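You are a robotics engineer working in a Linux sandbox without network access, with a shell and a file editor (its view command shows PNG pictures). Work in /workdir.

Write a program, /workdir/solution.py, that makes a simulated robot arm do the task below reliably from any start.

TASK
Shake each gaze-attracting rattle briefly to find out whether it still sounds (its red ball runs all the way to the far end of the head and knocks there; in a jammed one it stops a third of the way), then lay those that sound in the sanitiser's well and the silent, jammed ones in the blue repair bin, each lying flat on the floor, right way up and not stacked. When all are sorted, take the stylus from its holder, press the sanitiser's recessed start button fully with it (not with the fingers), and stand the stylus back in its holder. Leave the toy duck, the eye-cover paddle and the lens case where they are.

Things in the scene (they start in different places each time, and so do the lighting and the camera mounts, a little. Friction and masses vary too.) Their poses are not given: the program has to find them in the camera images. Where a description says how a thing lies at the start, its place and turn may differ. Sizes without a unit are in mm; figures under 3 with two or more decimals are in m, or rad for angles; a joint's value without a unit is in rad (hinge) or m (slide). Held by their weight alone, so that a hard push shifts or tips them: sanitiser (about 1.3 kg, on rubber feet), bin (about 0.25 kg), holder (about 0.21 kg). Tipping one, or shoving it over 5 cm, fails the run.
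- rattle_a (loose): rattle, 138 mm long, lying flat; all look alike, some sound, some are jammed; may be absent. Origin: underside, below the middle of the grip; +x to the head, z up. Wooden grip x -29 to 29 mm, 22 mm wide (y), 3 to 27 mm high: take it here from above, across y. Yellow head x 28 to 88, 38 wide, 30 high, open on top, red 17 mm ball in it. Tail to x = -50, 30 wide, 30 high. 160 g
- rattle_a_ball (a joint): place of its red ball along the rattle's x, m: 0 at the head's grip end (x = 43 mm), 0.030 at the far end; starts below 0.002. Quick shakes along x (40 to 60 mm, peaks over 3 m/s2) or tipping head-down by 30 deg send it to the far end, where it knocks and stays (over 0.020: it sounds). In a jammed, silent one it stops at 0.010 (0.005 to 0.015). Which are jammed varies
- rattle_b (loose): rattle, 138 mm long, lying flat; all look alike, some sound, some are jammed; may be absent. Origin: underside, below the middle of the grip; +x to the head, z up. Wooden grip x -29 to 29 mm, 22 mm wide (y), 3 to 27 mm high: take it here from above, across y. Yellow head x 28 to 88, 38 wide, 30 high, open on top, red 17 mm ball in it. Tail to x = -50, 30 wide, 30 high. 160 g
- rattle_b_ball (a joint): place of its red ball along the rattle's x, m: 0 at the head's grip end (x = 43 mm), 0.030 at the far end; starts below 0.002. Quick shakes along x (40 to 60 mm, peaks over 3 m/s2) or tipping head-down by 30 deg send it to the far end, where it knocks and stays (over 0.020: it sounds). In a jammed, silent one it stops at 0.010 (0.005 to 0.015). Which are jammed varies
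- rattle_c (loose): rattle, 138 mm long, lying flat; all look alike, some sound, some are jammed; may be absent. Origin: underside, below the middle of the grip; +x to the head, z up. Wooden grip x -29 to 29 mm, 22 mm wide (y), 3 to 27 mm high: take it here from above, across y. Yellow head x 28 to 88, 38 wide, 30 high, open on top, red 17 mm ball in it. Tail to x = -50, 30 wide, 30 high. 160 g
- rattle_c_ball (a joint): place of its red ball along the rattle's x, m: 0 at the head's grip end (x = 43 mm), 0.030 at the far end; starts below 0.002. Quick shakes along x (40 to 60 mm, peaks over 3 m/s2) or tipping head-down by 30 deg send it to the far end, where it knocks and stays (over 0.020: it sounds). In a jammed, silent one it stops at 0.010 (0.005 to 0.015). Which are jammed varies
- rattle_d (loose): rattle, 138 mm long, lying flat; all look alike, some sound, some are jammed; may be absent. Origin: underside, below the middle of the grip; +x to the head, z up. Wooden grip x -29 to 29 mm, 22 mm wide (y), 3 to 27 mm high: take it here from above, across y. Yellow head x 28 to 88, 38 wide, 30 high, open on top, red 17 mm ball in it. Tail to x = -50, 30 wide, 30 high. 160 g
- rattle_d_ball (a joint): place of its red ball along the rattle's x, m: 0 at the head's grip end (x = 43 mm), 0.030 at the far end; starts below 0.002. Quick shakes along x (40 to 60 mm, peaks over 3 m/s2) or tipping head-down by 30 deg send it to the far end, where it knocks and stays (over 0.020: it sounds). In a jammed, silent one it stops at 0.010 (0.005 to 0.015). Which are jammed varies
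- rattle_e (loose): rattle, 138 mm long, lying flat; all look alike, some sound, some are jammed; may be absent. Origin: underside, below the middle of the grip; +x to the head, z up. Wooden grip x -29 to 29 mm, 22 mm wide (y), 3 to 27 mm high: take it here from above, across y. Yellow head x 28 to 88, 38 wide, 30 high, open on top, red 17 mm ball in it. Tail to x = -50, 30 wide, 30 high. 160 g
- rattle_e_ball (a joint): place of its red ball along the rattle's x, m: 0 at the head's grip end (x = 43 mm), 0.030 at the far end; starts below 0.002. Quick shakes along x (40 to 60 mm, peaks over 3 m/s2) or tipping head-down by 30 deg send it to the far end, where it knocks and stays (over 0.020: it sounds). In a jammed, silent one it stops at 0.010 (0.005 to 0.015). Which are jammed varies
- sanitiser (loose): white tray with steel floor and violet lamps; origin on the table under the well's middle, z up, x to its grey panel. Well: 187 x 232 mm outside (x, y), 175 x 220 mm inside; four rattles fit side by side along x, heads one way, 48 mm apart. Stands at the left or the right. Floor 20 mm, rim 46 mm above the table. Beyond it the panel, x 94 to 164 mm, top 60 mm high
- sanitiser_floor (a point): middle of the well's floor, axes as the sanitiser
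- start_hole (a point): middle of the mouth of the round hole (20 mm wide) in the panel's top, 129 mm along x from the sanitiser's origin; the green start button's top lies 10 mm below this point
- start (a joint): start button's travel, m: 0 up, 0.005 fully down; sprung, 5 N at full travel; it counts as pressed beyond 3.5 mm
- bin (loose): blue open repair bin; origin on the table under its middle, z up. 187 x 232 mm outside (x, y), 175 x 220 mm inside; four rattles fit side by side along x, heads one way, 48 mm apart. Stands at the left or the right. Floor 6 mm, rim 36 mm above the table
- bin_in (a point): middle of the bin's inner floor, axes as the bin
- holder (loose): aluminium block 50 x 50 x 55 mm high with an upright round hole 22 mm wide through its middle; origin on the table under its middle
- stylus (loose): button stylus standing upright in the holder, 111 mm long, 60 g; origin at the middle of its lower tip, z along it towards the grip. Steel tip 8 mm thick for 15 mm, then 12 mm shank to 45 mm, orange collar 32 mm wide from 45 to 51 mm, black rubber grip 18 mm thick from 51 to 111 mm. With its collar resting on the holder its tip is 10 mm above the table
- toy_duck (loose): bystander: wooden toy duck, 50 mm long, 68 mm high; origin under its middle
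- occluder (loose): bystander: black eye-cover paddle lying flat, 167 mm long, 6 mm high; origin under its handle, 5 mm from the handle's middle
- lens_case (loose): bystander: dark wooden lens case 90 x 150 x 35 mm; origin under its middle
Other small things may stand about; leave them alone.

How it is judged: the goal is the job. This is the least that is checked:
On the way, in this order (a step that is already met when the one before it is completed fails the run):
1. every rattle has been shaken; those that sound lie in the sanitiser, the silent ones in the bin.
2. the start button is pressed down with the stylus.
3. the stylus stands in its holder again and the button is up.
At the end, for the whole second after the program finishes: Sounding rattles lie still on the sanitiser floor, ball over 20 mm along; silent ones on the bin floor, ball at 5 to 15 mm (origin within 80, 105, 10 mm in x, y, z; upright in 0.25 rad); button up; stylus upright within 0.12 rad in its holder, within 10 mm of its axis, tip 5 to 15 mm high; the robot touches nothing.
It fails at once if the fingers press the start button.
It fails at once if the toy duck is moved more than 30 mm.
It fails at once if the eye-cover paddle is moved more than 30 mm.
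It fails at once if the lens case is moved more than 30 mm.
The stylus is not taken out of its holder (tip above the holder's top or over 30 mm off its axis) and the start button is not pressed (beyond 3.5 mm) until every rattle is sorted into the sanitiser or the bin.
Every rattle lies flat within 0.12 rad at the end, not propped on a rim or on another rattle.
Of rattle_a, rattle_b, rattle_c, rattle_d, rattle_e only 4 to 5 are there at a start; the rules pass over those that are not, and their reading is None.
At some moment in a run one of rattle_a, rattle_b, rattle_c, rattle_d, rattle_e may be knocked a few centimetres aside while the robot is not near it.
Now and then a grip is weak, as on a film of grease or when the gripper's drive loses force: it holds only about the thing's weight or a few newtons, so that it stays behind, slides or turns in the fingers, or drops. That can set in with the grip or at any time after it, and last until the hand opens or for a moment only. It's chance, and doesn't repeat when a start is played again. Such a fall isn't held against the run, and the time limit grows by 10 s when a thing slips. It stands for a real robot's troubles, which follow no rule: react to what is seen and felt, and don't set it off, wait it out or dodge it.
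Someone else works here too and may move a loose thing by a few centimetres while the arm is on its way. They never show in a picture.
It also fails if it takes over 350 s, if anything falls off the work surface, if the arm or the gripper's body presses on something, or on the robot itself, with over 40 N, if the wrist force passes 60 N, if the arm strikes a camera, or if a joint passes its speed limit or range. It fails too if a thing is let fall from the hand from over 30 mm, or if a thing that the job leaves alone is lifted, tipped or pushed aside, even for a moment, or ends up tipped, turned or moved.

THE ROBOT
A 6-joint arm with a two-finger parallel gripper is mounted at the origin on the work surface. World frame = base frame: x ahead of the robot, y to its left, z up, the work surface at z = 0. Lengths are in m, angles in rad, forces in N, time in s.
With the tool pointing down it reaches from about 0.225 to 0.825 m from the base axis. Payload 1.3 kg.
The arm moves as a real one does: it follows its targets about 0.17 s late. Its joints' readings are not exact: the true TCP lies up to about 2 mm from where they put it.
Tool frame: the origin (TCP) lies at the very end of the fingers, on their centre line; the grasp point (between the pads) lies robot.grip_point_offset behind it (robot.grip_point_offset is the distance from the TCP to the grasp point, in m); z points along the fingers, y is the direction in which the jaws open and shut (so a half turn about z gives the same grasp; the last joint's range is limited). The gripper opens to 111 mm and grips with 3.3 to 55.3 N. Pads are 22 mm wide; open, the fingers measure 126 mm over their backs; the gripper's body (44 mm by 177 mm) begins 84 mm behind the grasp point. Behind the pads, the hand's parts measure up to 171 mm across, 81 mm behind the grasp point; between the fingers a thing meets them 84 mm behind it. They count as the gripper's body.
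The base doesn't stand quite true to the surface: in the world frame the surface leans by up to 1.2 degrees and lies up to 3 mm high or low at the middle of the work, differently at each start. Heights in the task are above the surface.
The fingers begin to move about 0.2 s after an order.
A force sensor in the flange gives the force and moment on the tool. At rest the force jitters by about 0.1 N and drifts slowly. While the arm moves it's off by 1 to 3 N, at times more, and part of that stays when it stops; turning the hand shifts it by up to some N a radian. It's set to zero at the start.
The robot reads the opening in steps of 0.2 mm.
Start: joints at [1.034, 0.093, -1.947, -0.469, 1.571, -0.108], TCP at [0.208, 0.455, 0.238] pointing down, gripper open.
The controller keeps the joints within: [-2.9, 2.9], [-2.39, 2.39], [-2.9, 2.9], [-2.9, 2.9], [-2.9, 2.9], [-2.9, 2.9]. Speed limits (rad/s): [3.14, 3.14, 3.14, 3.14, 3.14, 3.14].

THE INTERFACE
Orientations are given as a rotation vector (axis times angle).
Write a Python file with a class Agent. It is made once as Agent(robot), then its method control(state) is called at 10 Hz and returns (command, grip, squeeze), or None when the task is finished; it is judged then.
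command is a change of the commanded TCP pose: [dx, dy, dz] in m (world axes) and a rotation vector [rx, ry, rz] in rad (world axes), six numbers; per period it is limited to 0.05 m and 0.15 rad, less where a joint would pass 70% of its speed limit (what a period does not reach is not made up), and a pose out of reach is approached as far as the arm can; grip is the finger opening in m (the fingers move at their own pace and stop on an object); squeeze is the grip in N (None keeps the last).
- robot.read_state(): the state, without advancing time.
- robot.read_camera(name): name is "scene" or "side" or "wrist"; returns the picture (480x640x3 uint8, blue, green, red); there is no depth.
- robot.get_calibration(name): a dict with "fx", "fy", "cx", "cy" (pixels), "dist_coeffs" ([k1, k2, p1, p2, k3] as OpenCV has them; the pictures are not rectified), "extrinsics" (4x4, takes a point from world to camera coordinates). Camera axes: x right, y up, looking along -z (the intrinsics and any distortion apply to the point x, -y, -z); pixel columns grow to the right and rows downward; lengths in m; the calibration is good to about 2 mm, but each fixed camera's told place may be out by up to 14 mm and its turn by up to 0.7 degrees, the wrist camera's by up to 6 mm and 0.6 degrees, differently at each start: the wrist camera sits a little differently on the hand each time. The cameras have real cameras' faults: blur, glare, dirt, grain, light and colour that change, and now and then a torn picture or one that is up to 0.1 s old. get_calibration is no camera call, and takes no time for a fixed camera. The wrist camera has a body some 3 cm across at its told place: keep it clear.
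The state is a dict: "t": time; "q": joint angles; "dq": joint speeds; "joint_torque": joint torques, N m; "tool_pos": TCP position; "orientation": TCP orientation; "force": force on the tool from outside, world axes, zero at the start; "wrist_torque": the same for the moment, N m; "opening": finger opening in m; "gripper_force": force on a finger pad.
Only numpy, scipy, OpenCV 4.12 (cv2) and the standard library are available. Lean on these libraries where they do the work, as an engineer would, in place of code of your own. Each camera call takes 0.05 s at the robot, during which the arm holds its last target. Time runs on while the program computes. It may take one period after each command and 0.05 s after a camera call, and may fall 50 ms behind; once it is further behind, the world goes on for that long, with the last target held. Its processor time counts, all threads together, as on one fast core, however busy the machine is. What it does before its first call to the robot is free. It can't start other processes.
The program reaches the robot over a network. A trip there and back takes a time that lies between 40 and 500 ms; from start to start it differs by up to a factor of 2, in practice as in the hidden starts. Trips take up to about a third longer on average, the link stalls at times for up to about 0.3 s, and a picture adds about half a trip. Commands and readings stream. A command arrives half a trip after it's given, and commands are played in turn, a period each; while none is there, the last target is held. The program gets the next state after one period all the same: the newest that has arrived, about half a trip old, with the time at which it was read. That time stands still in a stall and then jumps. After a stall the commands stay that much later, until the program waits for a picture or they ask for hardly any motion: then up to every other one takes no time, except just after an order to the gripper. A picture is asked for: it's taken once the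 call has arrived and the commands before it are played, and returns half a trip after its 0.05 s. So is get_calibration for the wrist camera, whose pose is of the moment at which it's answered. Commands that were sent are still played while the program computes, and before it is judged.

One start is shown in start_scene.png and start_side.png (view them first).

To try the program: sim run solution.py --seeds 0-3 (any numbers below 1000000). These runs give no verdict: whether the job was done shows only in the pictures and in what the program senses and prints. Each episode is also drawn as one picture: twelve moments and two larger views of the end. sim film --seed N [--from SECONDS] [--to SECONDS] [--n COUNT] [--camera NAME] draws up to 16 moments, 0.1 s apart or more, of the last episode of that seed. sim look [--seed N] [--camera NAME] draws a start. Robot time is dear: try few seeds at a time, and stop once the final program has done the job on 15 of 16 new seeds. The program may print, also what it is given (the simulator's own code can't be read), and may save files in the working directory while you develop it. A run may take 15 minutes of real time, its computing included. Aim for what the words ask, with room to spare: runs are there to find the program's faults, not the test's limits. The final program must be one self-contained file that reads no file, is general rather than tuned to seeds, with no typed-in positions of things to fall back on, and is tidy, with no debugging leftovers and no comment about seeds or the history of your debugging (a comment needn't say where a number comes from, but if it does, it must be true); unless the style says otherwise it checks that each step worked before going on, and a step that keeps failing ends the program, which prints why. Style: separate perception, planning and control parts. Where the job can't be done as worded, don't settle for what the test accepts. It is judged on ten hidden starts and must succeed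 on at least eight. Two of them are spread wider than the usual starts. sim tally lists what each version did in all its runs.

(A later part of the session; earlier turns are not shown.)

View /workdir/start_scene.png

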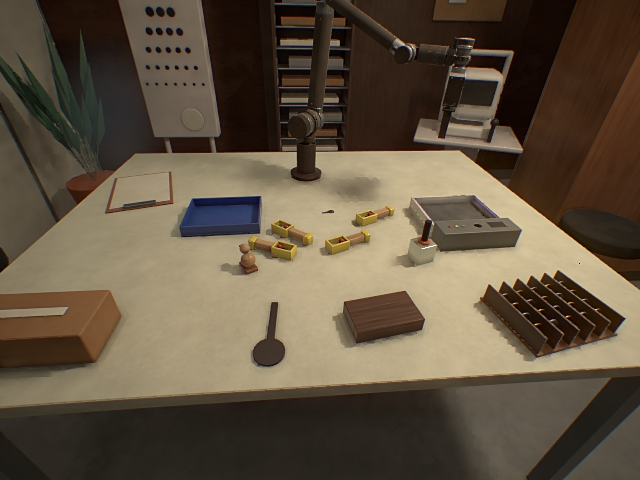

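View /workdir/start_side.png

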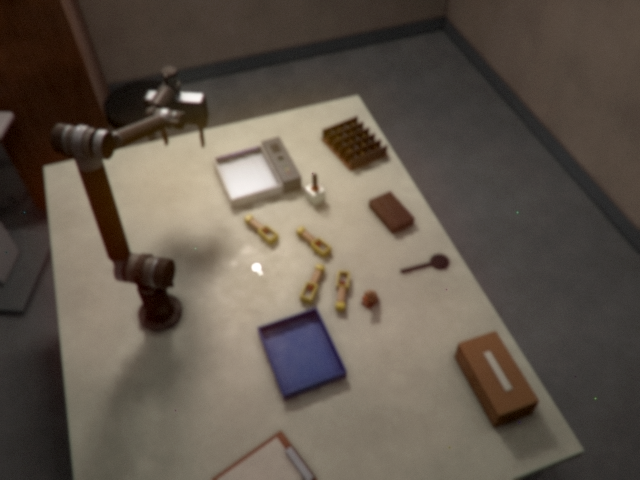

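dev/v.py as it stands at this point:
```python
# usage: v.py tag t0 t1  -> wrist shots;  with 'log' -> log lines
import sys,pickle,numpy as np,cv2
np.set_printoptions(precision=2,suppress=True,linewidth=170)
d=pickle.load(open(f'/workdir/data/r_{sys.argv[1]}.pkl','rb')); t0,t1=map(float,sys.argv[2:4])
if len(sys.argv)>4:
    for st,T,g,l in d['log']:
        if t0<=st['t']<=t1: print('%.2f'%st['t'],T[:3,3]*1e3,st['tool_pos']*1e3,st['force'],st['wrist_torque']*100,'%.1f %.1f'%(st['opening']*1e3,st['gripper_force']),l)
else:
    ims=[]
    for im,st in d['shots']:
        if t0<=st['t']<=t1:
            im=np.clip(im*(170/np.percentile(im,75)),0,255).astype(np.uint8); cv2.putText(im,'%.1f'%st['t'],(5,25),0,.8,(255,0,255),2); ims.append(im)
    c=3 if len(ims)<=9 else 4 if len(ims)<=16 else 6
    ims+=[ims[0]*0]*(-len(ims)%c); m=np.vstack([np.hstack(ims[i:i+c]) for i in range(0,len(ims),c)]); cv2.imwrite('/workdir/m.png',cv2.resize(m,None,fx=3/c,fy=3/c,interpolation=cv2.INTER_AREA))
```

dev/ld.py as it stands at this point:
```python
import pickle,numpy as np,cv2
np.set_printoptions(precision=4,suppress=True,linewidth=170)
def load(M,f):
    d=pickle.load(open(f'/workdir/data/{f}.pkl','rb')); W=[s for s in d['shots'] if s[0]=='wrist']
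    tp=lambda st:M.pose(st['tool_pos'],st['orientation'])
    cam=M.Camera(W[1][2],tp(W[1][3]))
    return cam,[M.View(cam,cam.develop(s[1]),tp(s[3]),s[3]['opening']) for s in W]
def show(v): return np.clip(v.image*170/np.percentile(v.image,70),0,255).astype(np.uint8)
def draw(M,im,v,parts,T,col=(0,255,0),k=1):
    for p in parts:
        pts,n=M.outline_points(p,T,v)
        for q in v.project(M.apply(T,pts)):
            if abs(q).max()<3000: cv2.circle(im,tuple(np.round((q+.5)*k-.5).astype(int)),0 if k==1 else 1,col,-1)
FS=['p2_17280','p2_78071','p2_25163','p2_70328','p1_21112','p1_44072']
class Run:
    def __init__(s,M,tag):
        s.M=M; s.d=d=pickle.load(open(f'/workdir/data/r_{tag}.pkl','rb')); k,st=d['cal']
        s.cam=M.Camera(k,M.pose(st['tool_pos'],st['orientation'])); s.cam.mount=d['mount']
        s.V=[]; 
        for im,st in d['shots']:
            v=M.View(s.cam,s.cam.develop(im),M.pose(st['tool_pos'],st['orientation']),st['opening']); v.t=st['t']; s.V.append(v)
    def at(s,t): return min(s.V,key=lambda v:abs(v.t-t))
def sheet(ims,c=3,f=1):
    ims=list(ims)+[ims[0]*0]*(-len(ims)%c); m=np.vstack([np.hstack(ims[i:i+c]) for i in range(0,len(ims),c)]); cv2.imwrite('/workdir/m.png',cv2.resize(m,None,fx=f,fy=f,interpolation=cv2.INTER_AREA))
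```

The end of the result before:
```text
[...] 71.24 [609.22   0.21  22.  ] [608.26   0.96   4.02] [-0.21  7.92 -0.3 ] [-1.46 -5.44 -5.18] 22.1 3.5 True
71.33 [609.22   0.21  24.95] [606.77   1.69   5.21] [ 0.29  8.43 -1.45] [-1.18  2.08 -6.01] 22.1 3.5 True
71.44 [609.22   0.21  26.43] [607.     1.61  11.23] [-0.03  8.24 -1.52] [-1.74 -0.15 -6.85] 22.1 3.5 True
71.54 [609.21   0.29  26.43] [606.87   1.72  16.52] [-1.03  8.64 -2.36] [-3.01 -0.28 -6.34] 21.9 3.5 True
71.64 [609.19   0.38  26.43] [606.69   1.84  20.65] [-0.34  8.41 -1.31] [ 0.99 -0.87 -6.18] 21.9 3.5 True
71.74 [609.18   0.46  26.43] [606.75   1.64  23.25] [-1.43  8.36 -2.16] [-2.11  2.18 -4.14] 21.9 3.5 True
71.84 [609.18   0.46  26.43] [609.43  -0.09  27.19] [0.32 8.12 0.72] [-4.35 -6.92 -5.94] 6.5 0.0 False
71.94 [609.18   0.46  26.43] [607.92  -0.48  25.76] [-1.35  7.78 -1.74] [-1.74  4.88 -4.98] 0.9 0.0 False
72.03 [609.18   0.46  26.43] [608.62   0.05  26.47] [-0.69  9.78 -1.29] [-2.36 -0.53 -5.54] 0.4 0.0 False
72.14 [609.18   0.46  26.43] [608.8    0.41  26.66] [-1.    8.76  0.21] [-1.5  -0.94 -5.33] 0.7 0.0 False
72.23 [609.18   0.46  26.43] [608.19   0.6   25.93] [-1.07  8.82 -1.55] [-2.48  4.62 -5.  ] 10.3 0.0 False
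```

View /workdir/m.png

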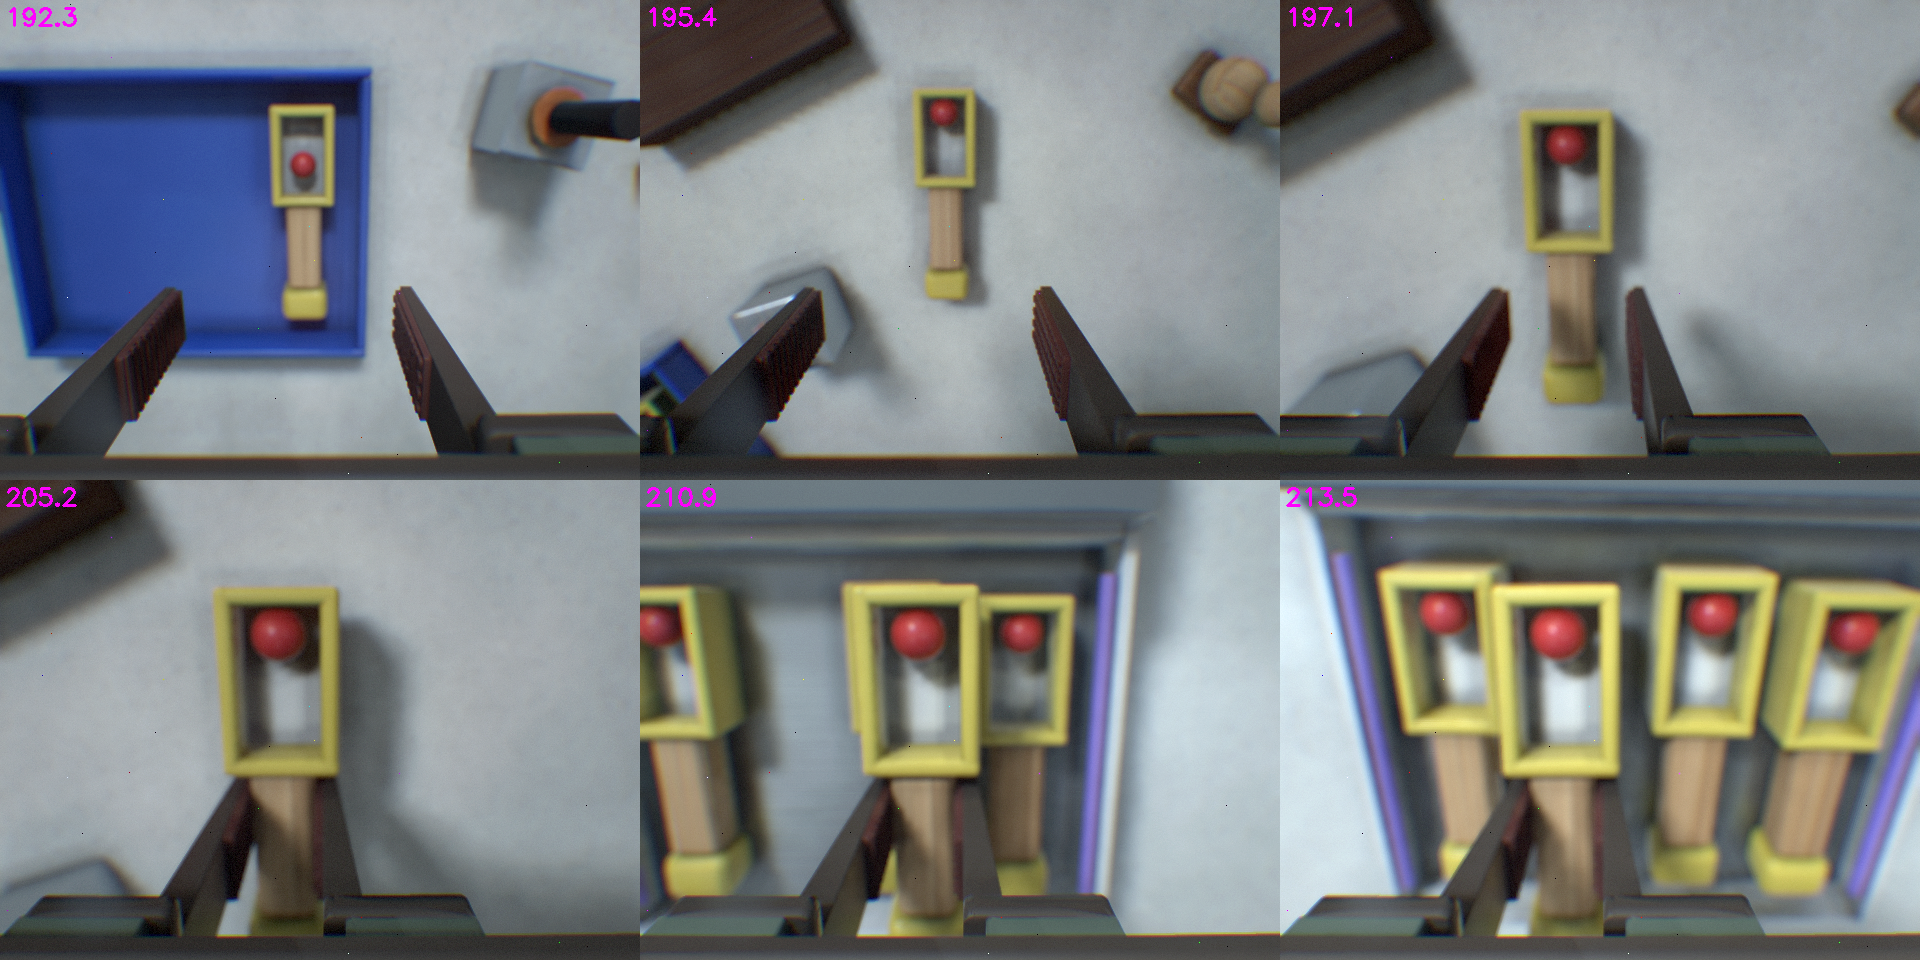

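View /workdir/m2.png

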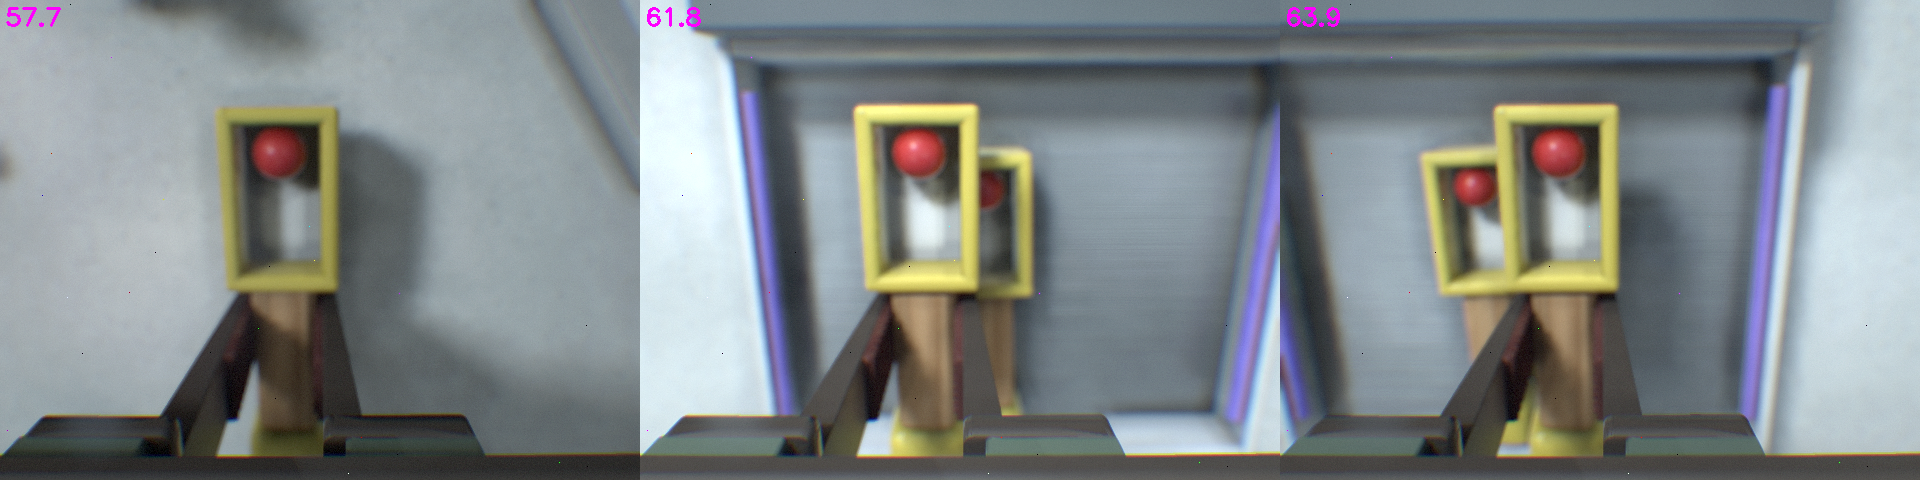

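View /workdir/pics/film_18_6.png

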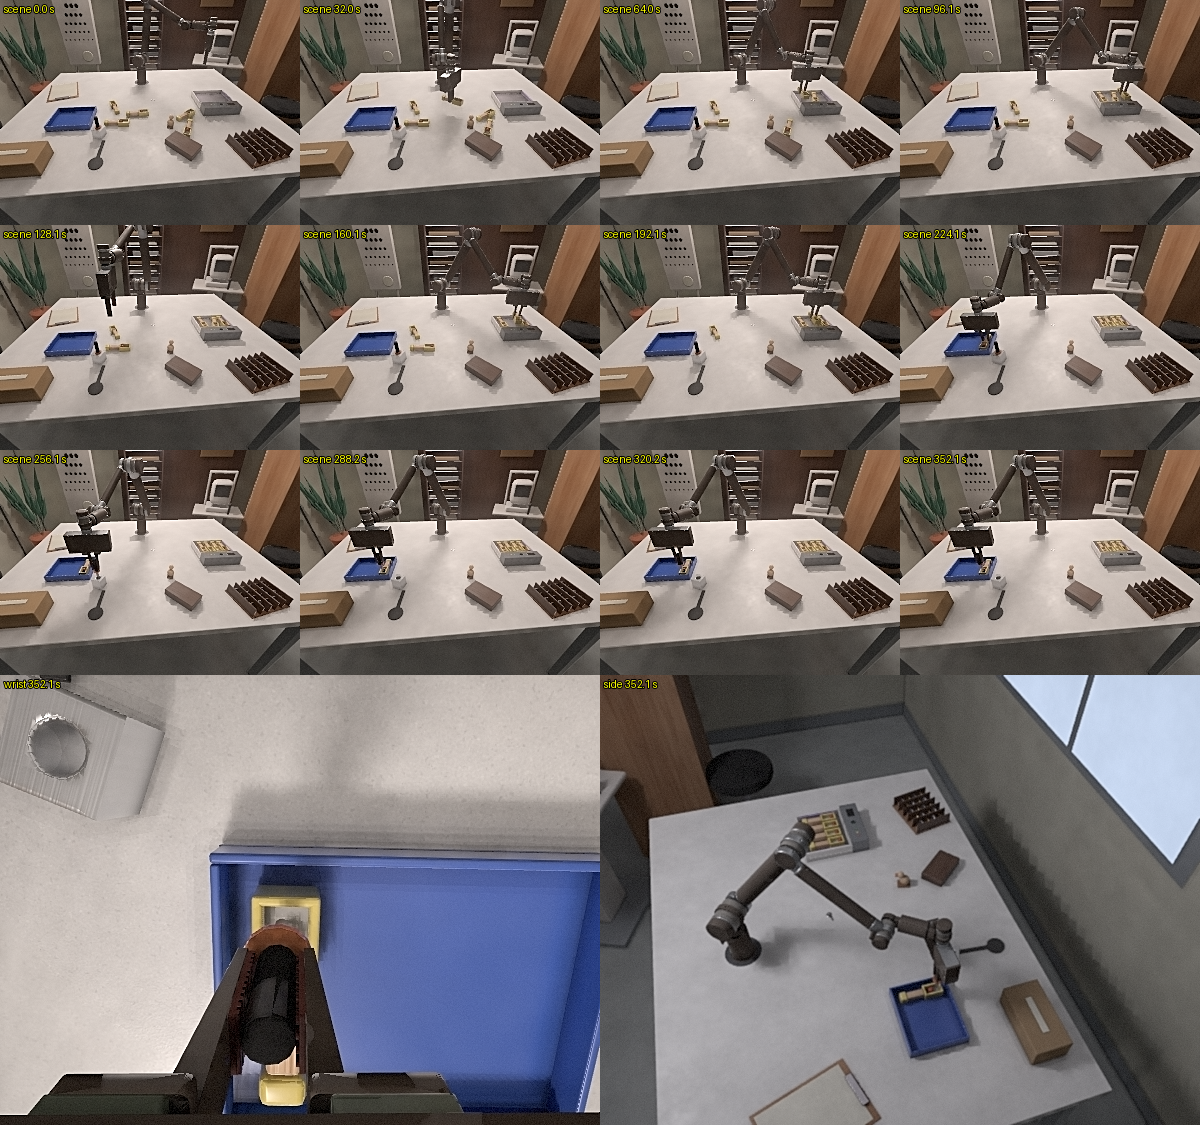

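```bash
cd /workdir; cat > dev/salv.py <<'E'
import pickle,sys,numpy as np,cv2
sys.path.insert(0,'dev'); import per as M
ref=pickle.load(open('data/r_25163.pkl','rb'))
for tag in ('26615','41713'):
    u=pickle._Unpickler(open(f'data/r_{tag}.pkl','rb'))
    try: u.load()
    except Exception as e: pass
    vals=list(u.memo.values())
    shots=[v for v in vals if isinstance(v,tuple) and len(v)==2 and isinstance(v[0],np.ndarray) and v[0].shape==(480,640,3)]
    log=[v for v in vals if isinstance(v,tuple) and len(v)==4 and isinstance(v[0],dict)]
    k,st=ref['cal']; cam=M.Camera(k,M.pose(st['tool_pos'],st['orientation']))
    V=[M.View(cam,cam.develop(im),M.pose(s['tool_pos'],s['orientation']),s['opening']) for im,s in shots[:6]]; M.calibrate_mount(cam,V); sc=M.Scene(); sc.discover(V)
    print(tag,len(shots),shots[-1][1]['t'],[(r.pose[:2,3].round(3),round(M.yaw_of(r.pose),2),round(r.quality,2),r.flat,r.travel) for r in sc.rattles])
    pickle.dump(dict(log=log,shots=shots,cal=ref['cal'],mount=cam.mount,plane=sc.plane),open(f'data/r_{tag}s.pkl','wb'))
E
python3 dev/salv.py; python3 dev/v.py 41713s 0 15; cp m.png m2.png; python3 dev/v.py 41713s 196 213;  python3 dev/v.py 41713s 66 68.3 log | cut -c1-140;echo; python3 dev/v.py 26615s 109 111 log;echo; python3 dev/v.py 26615s 123.5 125.2 log; grep -A200 'seed 10: st' out.txt | grep -E '^ +(19[0-9]|20[0-9])\.[0-9] s'
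```

View /workdir/m2.png

View /workdir/m.png

```text
26615 70 275.8417 [(array([0.557, 0.223]), np.float64(2.12), np.float64(1.0), np.True_, np.float64(0.0005)), (array([ 0.5  , -0.068]), np.float64(1.61), np.float64(0.98), np.True_, np.float64(0.0005)), (array([0.646, 0.229]), np.float64(-0.46), np.float64(0.97), np.True_, np.float64(0.0005)), (array([ 0.438, -0.187]), np.float64(-2.8), np.float64(0.94), np.True_, np.float64(0.0025)), (array([ 0.583, -0.187]), np.float64(1.5), np.float64(0.92), np.True_, np.float64(0.0015))]
41713 70 288.1917 [(array([0.597, 0.163]), np.float64(-2.98), np.float64(1.0), np.True_, np.float64(0.002)), (array([0.71 , 0.021]), np.float64(-2.72), np.float64(1.0), np.True_, np.float64(0.001)), (array([ 0.558, -0.055]), np.float64(3.1), np.float64(1.0), np.True_, np.float64(-0.0005)), (array([0.608, 0.064]), np.float64(-2.7), np.float64(0.98), np.True_, np.float64(0.0015)), (array([ 0.468, -0.138]), np.float64(2.46), np.float64(0.98), np.True_, np.float64(0.0)), (array([0.752, 0.483]), np.float64(-1.32), np.float64(0.68), np.True_, np.float64(0.0265))]
66.05 [585.1  161.33   5.5 ] [585.2  161.28   5.57] [ 1.03  1.49 -0.01] [-5.6   2.7   0.63] 21.9 45.0 False
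66.15 [585.1  161.33   5.5 ] [585.2  161.27   5.57] [0.74 1.28 0.53] [-5.35  4.43  0.4 ] 21.9 45.0 False
66.25 [585.1  161.33   7.46] [585.2  161.28   5.56] [0.7  1.2  0.89] [-5.    4.27  0.78] 21.9 45.0 True
66.35 [585.1  161.33  11.38] [585.2  161.27   5.56] [1.04 1.37 0.61] [-5.79  4.09  0.22] 21.9 45.0 True
66.45 [585.1  161.33  15.3 ] [585.2  161.27   5.57] [1.13 1.34 0.96] [-5.61  4.77  1.04] 21.9 45.0 True
66.55 [585.1  161.33  19.21] [585.2  161.28   5.56] [0.7  1.59 0.45] [-6.03  4.58  0.2 ] 21.9 45.0 True
66.65 [585.1  161.33  23.13] [584.48 161.06   5.64] [2.1  0.87 1.12] [  1.37 -24.46   2.28] 21.9 45.0 True
66.75 [585.1  161.33  25.09] [582.12 160.69   6.82] [ 1.46  2.05 -1.87] [-5.29  7.96  3.29] 21.9 45.0 True
66.85 [585.12 161.49  25.09] [582.75 160.7   12.23] [ 1.69  1.48 -2.39] [-0.84 -1.04  2.83] 21.9 45.0 True
66.95 [585.16 161.8   25.09] [582.52 160.81  17.07] [ 0.78  0.94 -1.94] [-1.49  1.73  3.05] 21.9 45.0 True
67.05 [585.22 162.26  25.09] [582.57 161.17  20.87] [ 1.22  1.37 -1.03] [-3.54  3.    1.2 ] 21.9 12.1 True
67.15 [585.3  162.88  25.09] [582.88 161.11  22.8 ] [ 0.69  1.05 -1.88] [-2.86  2.46  1.34] 21.9 11.0 True
67.25 [585.4  163.66  25.09] [583.55 161.16  23.75] [ 0.88  1.36 -1.14] [-4.    1.76  0.98] 21.9 10.9 True
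67.35 [585.48 164.28  25.09] [583.65 161.29  23.9 ] [ 1.02  1.   -1.24] [-2.34  0.2   1.  ] 21.9 10.9 True
67.45 [585.54 164.75  25.09] [583.76 161.63  24.05] [ 1.83  0.76 -0.48] [-3.37  2.94  2.18] 21.9 10.9 True
67.55 [585.83 166.92  25.09] [583.93 162.22  24.27] [ 0.92  1.32 -0.78] [-4.11  1.84  0.24] 21.6 10.9 True
67.65 [586.01 168.31  25.09] [584.07 162.9   24.49] [ 1.52  1.44 -0.93] [-4.28  3.63 -0.61] 21.6 10.9 True
67.75 [586.01 168.31  25.09] [584.21 163.46  24.69] [ 2.28  0.82 -1.17] [-3.36  3.81  1.1 ] 21.6 10.9 True
67.85 [586.01 168.31  25.09] [584.67 164.06  25.16] [ 1.26  0.79 -0.36] [-3.19  2.97 -0.2 ] 21.6 10.9 True
67.95 [586.01 168.31  25.09] [585.11 165.22  25.7 ] [ 1.94  0.92 -0.92] [-3.9   3.9  -1.14] 21.4 10.9 True
68.05 [586.01 168.31  25.09] [585.47 166.55  26.14] [ 1.71  1.26 -1.02] [-5.97  5.25 -2.02] 21.2 10.9 True
68.14 [586.01 168.31  25.09] [585.96 167.22  26.6 ] [-0.77  0.89  3.37] [-14.72  39.34  -0.4 ] 20.7 12.5 True
68.25 [586.01 168.31  25.09] [588.08 169.63  28.62] [1.3  1.31 4.24] [-4.12  7.64 -1.74] 2.9 1.5 False

109.03 [ 428.57 -192.57    8.22] [ 428.61 -192.51    8.63] [-5.36 -5.61  0.81] [-14.11  15.26  12.52] 43.9 0.0 False
109.13 [ 428.57 -192.57    8.22] [ 428.67 -192.56    8.41] [-5.59 -5.81  1.14] [-14.66  15.5   12.65] 43.9 0.0 False
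109.24 [ 428.57 -192.57    8.22] [ 428.67 -192.56    8.33] [-5.62 -5.66  1.09] [-14.81  15.48  12.58] 43.9 0.0 False
109.34 [ 428.57 -192.57    8.22] [ 428.66 -192.56    8.3 ] [-5.44 -5.64  1.19] [-14.58  15.64  12.16] 43.9 0.0 False
109.44 [ 428.57 -192.57    8.22] [ 428.66 -192.55    8.29] [-5.83 -5.57  0.83] [-15.31  15.95  12.36] 35.2 0.0 False
109.54 [ 428.57 -192.57    8.22] [ 428.67 -192.38    8.23] [-5.48 -5.84  0.89] [-13.23  16.82  11.03] 21.9 45.0 False
109.64 [ 428.57 -192.57    8.22] [ 428.67 -192.39    8.23] [-5.33 -5.86  1.11] [-13.97  16.64  11.76] 21.9 45.0 False
109.74 [ 428.57 -192.57    9.68] [ 428.67 -192.4     8.24] [-5.79 -5.28  1.63] [-10.35  20.41   9.72] 21.9 33.7 True
109.84 [ 428.57 -192.57   12.62] [ 428.68 -192.42    8.24] [-5.48 -5.6   1.06] [-14.17  15.56  12.31] 22.1 7.1 True
109.94 [ 428.57 -192.57   17.03] [ 428.68 -192.42    8.24] [-5.6  -5.66  1.05] [-13.93  15.82  11.76] 22.1 6.9 True
110.04 [ 428.57 -192.57   21.44] [ 428.68 -192.42    8.24] [-5.31 -5.39  0.92] [-13.91  15.7   12.03] 22.1 6.8 True
110.14 [ 428.57 -192.57   25.85] [ 427.86 -192.27    8.15] [-5.14 -6.19  0.29] [-26.67   3.32  14.64] 22.1 6.8 True
110.24 [ 428.57 -192.57   28.78] [ 426.62 -191.6    10.41] [-5.11 -4.97  0.46] [-14.35  13.52  13.9 ] 22.1 6.8 True
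110.34 [ 428.57 -192.57   30.25] [ 426.31 -191.61   15.21] [-5.76 -5.3  -0.33] [-24.34  12.74  13.81] 21.9 6.8 True
110.44 [ 428.64 -192.55   30.25] [ 425.77 -191.58   20.01] [-6.42 -5.32 -0.18] [-22.6   15.37  16.78] 21.9 6.8 True
110.53 [ 428.7  -192.52   30.25] [ 426.19 -191.45   23.98] [-6.26 -4.76 -0.68] [-12.07  21.23  15.16] 21.9 6.8 True
110.64 [ 428.76 -192.5    30.25] [ 427.72 -190.92   27.6 ] [-6.41 -4.53 -1.18] [-13.99  23.12  16.18] 21.6 6.8 True
110.73 [ 428.76 -192.5    30.25] [ 430.65 -192.28   31.43] [-5.09 -5.4   1.71] [-20.94   9.91  15.15] 8.7 0.0 False
110.84 [ 428.76 -192.5    30.25] [ 429.12 -193.21   30.69] [-5.17 -5.21  0.69] [-20.53  10.85  15.35] 0.9 0.0 False
110.94 [ 428.76 -192.5    30.25] [ 428.59 -192.99   30.38] [-6.28 -4.82  0.56] [-13.52  18.09  14.52] 0.4 0.0 False

123.52 [ 584.48 -175.41    6.13] [ 584.44 -175.89    6.26] [-1.65  0.23  0.92] [-3.88  2.82 -4.16] 43.9 0.0 False
123.62 [ 584.48 -175.41    6.13] [ 584.43 -175.89    6.23] [-1.57 -0.25  0.57] [-3.86  3.18 -4.  ] 36.6 0.0 False
123.71 [ 584.48 -175.41    6.13] [ 584.52 -175.59    6.22] [-1.62  0.24  1.04] [-1.4   2.02 -2.42] 23.0 0.0 False
123.82 [ 584.48 -175.41    6.13] [ 584.57 -175.53    6.26] [-2.08  0.1   1.05] [ 1.69 15.   -4.84] 21.9 45.0 False
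123.92 [ 584.48 -175.41    6.13] [ 584.54 -175.54    6.28] [-2.46 -0.05  0.77] [-0.46 15.58 -2.69] 21.9 33.7 False
124.01 [ 584.48 -175.41    7.61] [ 584.54 -175.54    6.27] [-2.07 -0.06  0.41] [-1.68 13.91 -3.79] 21.9 11.4 True
124.12 [ 584.48 -175.41   10.56] [ 584.54 -175.54    6.27] [-2.53  0.06  0.33] [-1.05 17.69 -4.84] 21.9 11.2 True
124.22 [ 584.48 -175.41   15.  ] [ 584.54 -175.53    6.27] [-2.7  -0.33  0.88] [-1.4  16.29 -4.32] 21.9 11.2 True
124.32 [ 584.48 -175.41   19.43] [ 584.54 -175.54    6.27] [-2.42 -0.07  0.23] [-2.24 16.34 -5.21] 21.9 11.2 True
124.41 [ 584.48 -175.41   23.86] [ 584.48 -175.51    6.25] [-0.92 -0.33  1.1 ] [-8.2  -3.31 -4.72] 21.9 11.2 True
124.52 [ 584.48 -175.41   26.82] [ 582.26 -174.47    6.29] [-1.31  0.13 -1.67] [-0.76  2.73 -2.04] 21.9 11.2 True
124.61 [ 584.48 -175.41   28.3 ] [ 582.06 -174.42   10.31] [-2.04  1.06 -1.11] [-0.25  8.13 -3.76] 21.9 11.2 True
124.72 [ 584.67 -172.93   28.3 ] [ 582.2  -174.33   16.54] [-1.97  0.87 -1.04] [ 0.67  2.21 -1.75] 21.9 11.2 True
124.82 [ 585.06 -167.98   28.3 ] [ 582.02 -174.27   21.16] [-1.55 -0.17 -1.63] [ 0.1   2.34 -2.81] 21.9 11.2 True
124.92 [ 585.45 -163.02   28.3 ] [ 581.94 -174.26   24.16] [-1.13  0.15 -2.25] [ 2.55  9.31 -2.74] 21.6 11.2 True
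125.02 [ 585.45 -163.02   28.3 ] [ 583.04 -175.12   27.44] [-5.04  1.47  6.31] [ 5.55 80.83 -2.81] 15.4 4.7 False
125.12 [ 585.45 -163.02   28.3 ] [ 584.57 -172.94   28.7 ] [-1.32  0.86 -0.12] [ 2.18  7.79 -0.67] 1.8 0.0 False
     196.4 s  DBG held [-0.51 -0.06 -2.88] 0.11 q1.00 False
     196.4 s  ball at 30 mm: this one goes into the sanitiser
     202.7 s  DBG held [ 1.99 -0.5  -0.03] 0.10 q0.76 False
     202.7 s  DBG tray seen True slot moved 59.6
     205.9 s  DBG held [-0.44 -0.25 -1.25] 0.08 q0.87 False
     205.9 s  DBG tray seen True slot moved 0.6
     209.7 s  DBG touched True at 11.8
```

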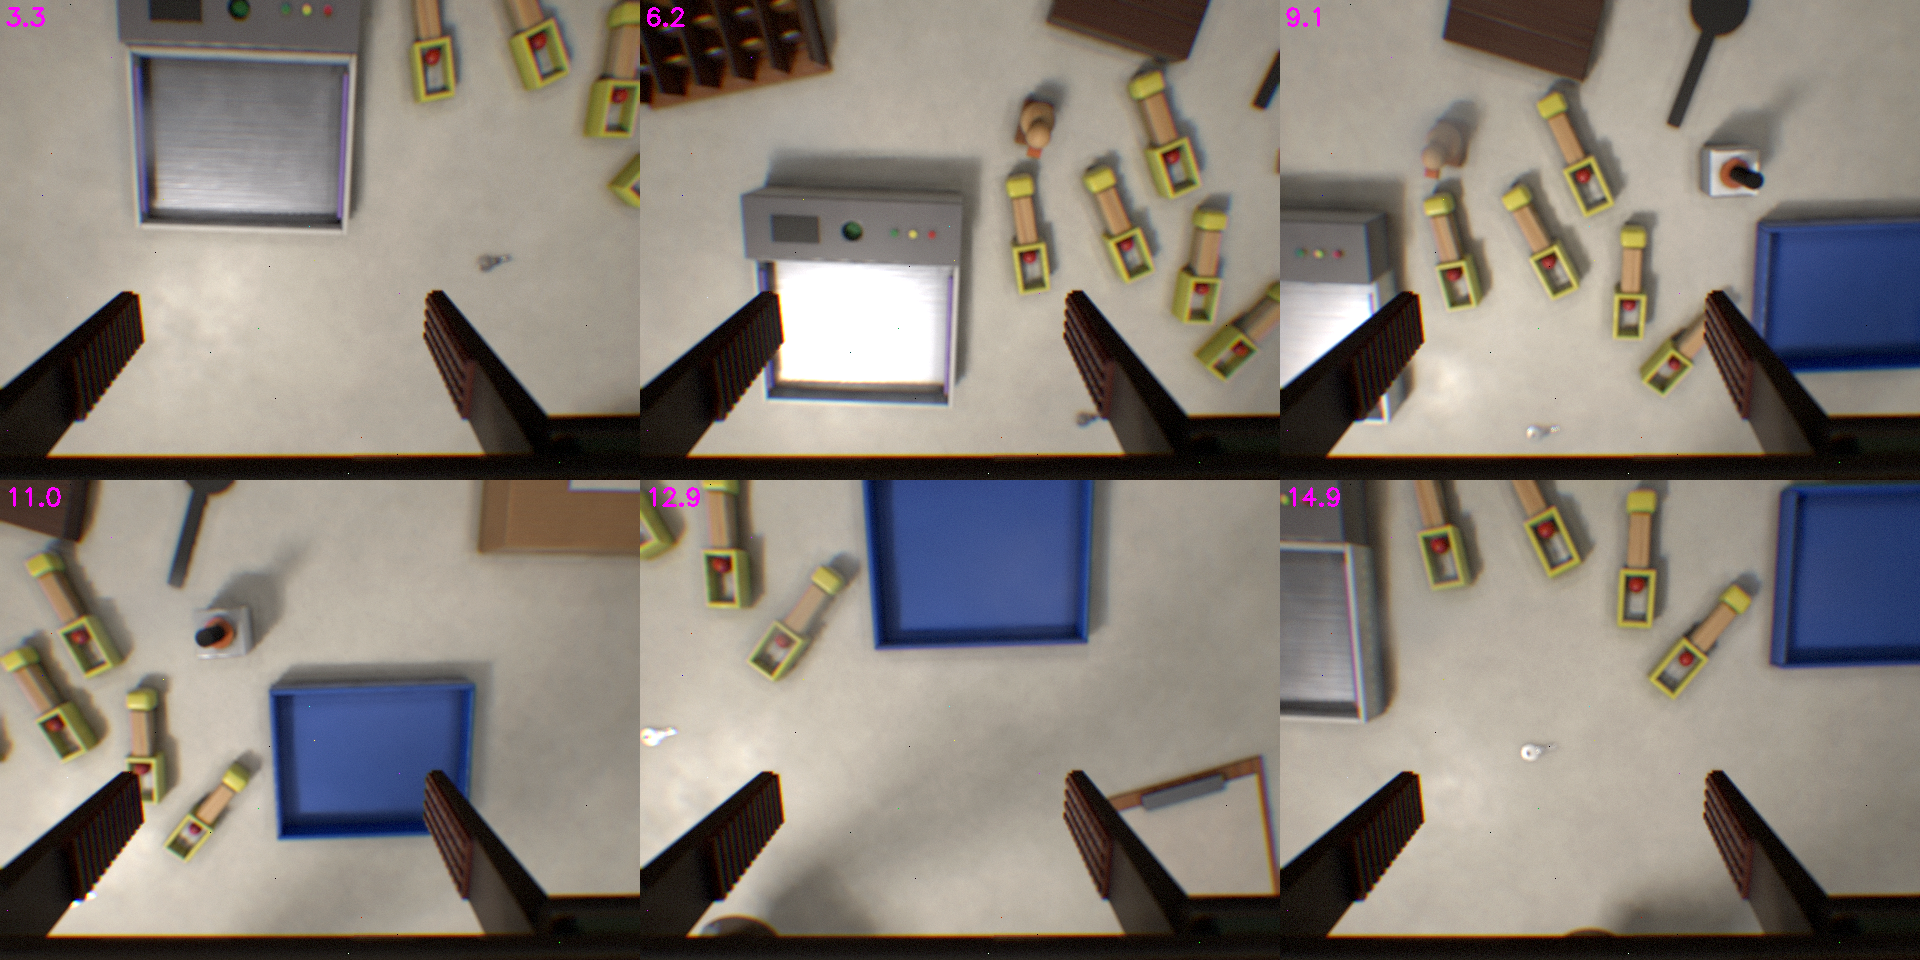

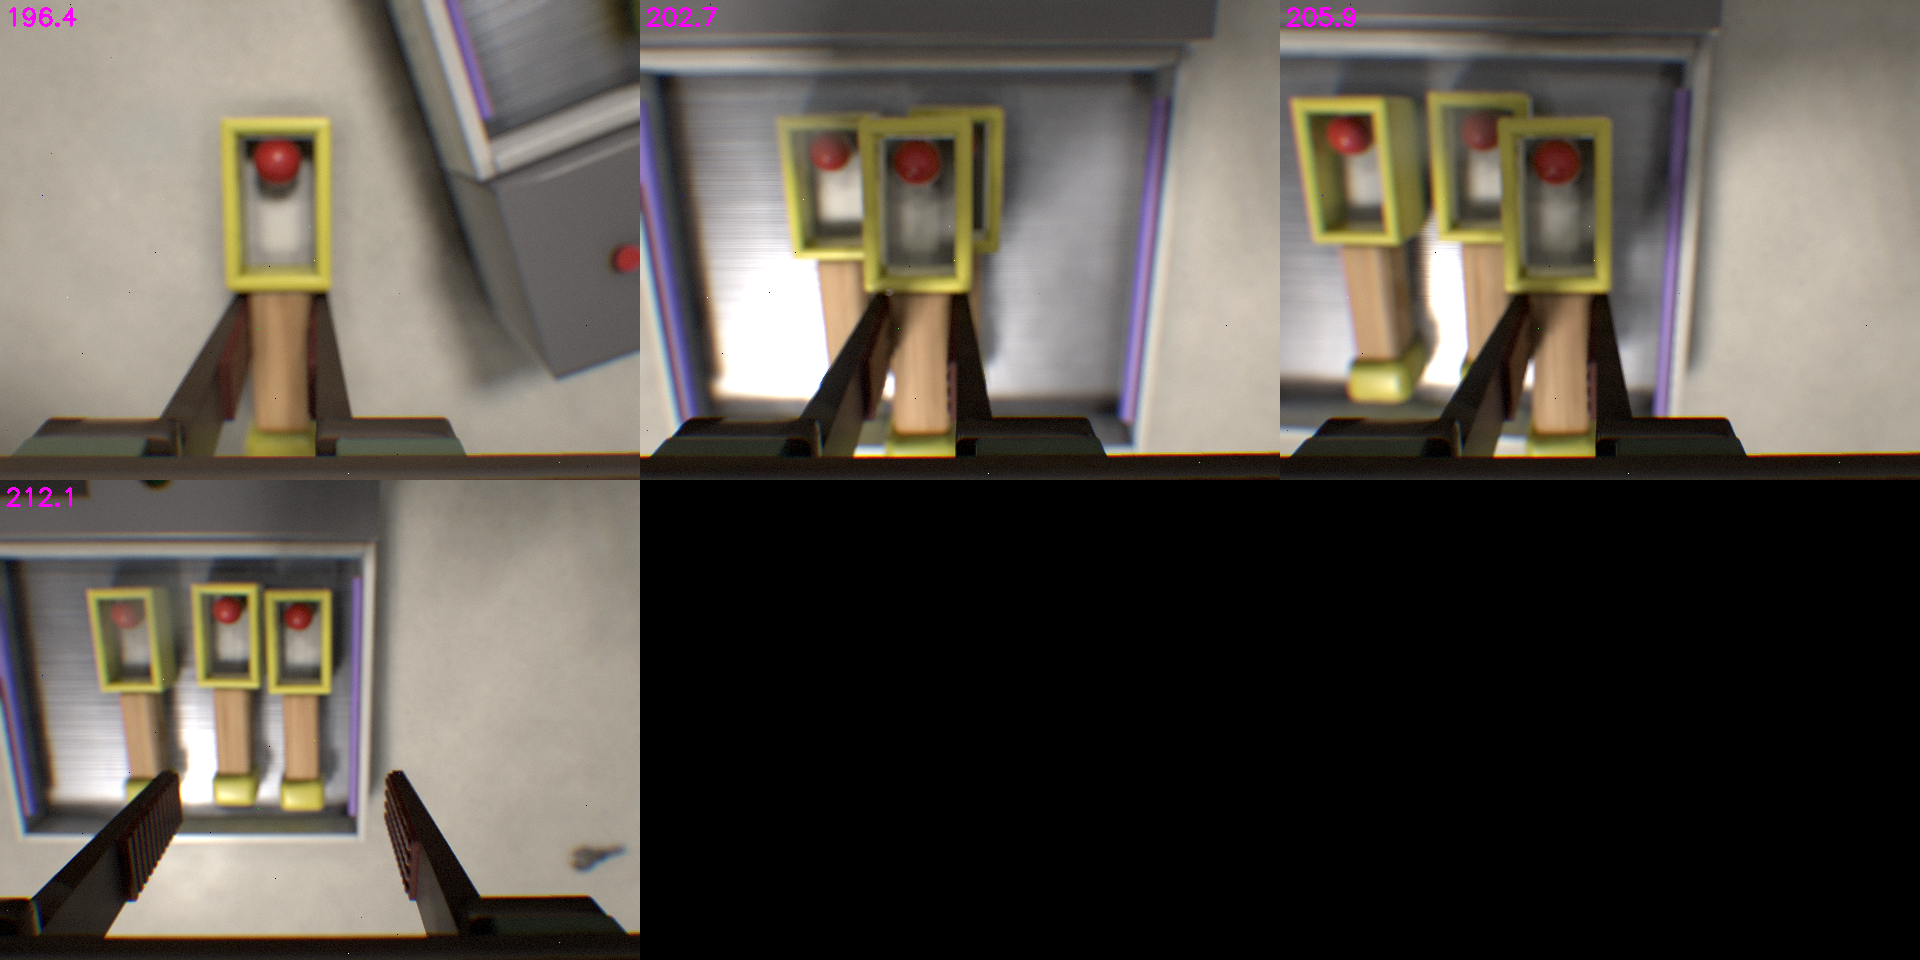

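```bash
cd /workdir; cat > dev/b4.py <<'E'
import sys; sys.path.insert(0,'dev')
import per as M; from per import *; from ld import *
np.set_printoptions(precision=1); ims=[]
TOP=Part(box((-25,25),(-25,25),(55,)),'light',True); SIL=Part(box(*HOLDER_BOX),'light',True,weight=.5)
MOD={'a':HOLDER_EMPTY,'b':[TOP,SIL,Part(rings(11,(55,)),'light',True,weight=2)]}
for tag in ['25163','21112','44072','17280','78071','70328','26615s','49469','76705','41713s']:
    r=Run(M,tag); sc=Scene(); sc.discover(r.V[:6]); sc.plane=r.d['plane']
    S=[i for i,v in enumerate(r.V) if .016<v.opening<.019]; sc.update_standing_stylus(r.V[S[0]-1]); H=sc.levelled(sc.holder)
    v=[r.V[i] for i in S if .03<np.linalg.norm((r.V[i].tool-H)[:2,3])<.06][0]
    for solid in (STYLUS_COLLAR, STYLUS_GRIP, rings(6, (0, 45))): v.cover(apply(v.tool@inv(looking_down(0,0,.059)),solid))
    im=show(v)
    for k,P in MOD.items():
        f=fit_model(P,[v],H,ON_THE_TABLE); g=fit_model(P,[v],search_around(P,[v],H,.07,.42),ON_THE_TABLE)
        print(tag,k,'q%.2f'%f.quality,(f.pose-H)[:3,3]*1e3,'%.2f'%yaw_of(inv(H)@f.pose),'| search q%.2f'%g.quality,(g.pose-H)[:3,3]*1e3,end='      ')
    print(); draw(M,im,v,P,f.pose); ims.append(cv2.resize(cv2.getRectSubPix(im,(240,240),tuple(v.project(apply(H,(0,0,.05))))),None,fx=2,fy=2))
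sheet(ims,4)
E
python3 dev/b4.py
```

View /workdir/m.png

```text
25163 a q0.55 [ 0.1  0.5 -0.8] 0.01 | search q0.54 [ 0.1  0.5 -0.9]      25163 b q0.61 [ 0.6  0.  -0.3] 0.02 | search q0.54 [ 0.7  0.4 -0.7]      
21112 a q0.71 [ 0.4 -0.5 -0.5] -0.00 | search q0.72 [ 0.5 -0.5 -0.4]      21112 b q0.70 [ 0.2 -0.7 -0.8] -0.00 | search q0.70 [ 0.3 -0.7 -0.8]      
44072 a q0.55 [0.2 0.3 0.2] -0.07 | search q0.54 [0.2 0.3 0.2]      44072 b q0.64 [ 1.2  0.1 -0.1] -0.07 | search q0.63 [ 1.1  0.1 -0.2]      
17280 a q0.75 [ 0.6 -0.5 -1.7] -0.03 | search q0.75 [ 0.6 -0.5 -1.7]      17280 b q0.68 [ 0.6 -0.8 -1.2] -0.03 | search q0.48 [-80.1  42.7   0.4]      
78071 a q0.63 [ 0.6 -0.7 -0.5] 0.03 | search q0.64 [ 0.6 -0.7 -0.6]      78071 b q0.61 [ 0.6 -1.  -1.2] 0.03 | search q0.61 [ 0.6 -1.  -1.2]      
70328 a q0.66 [ 0.2  0.1 -0.7] 0.02 | search q0.64 [ 2.   0.6 -1.4]      70328 b q0.63 [ 0.2 -0.4 -1.7] 0.03 | search q0.75 [1.3 0.1 0.5]      
26615s a q0.39 [ 0.   1.3 -1.8] -0.09 | search q0.48 [-60.4 -73.2   0.4]      26615s b q0.39 [ 0.5  1.9 -1.8] -0.11 | search q0.48 [-60.5 -73.5   0.6]      
49469 a q0.84 [ 0.3 -0.7 -1.1] 0.00 | search q0.84 [ 0.3 -0.7 -1.1]      49469 b q0.75 [ 0.6 -0.2 -1.6] -0.00 | search q0.75 [ 0.6 -0.2 -1.6]      
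76705 a q0.71 [-0.5 -0.2 -2. ] -0.01 | search q0.74 [-0.5 -0.2 -2.1]      76705 b q0.69 [-1.2 -0.7 -2.4] -0.03 | search q0.70 [-1.  -0.4 -2.2]      
41713s a q0.66 [-0.4 -0.4 -0.9] -0.03 | search q0.66 [-0.3 -0.3 -0.7]      41713s b q0.61 [-0.3 -0.9 -1.9] -0.01 | search q0.51 [ 1.2 -0.2  1.5]
```

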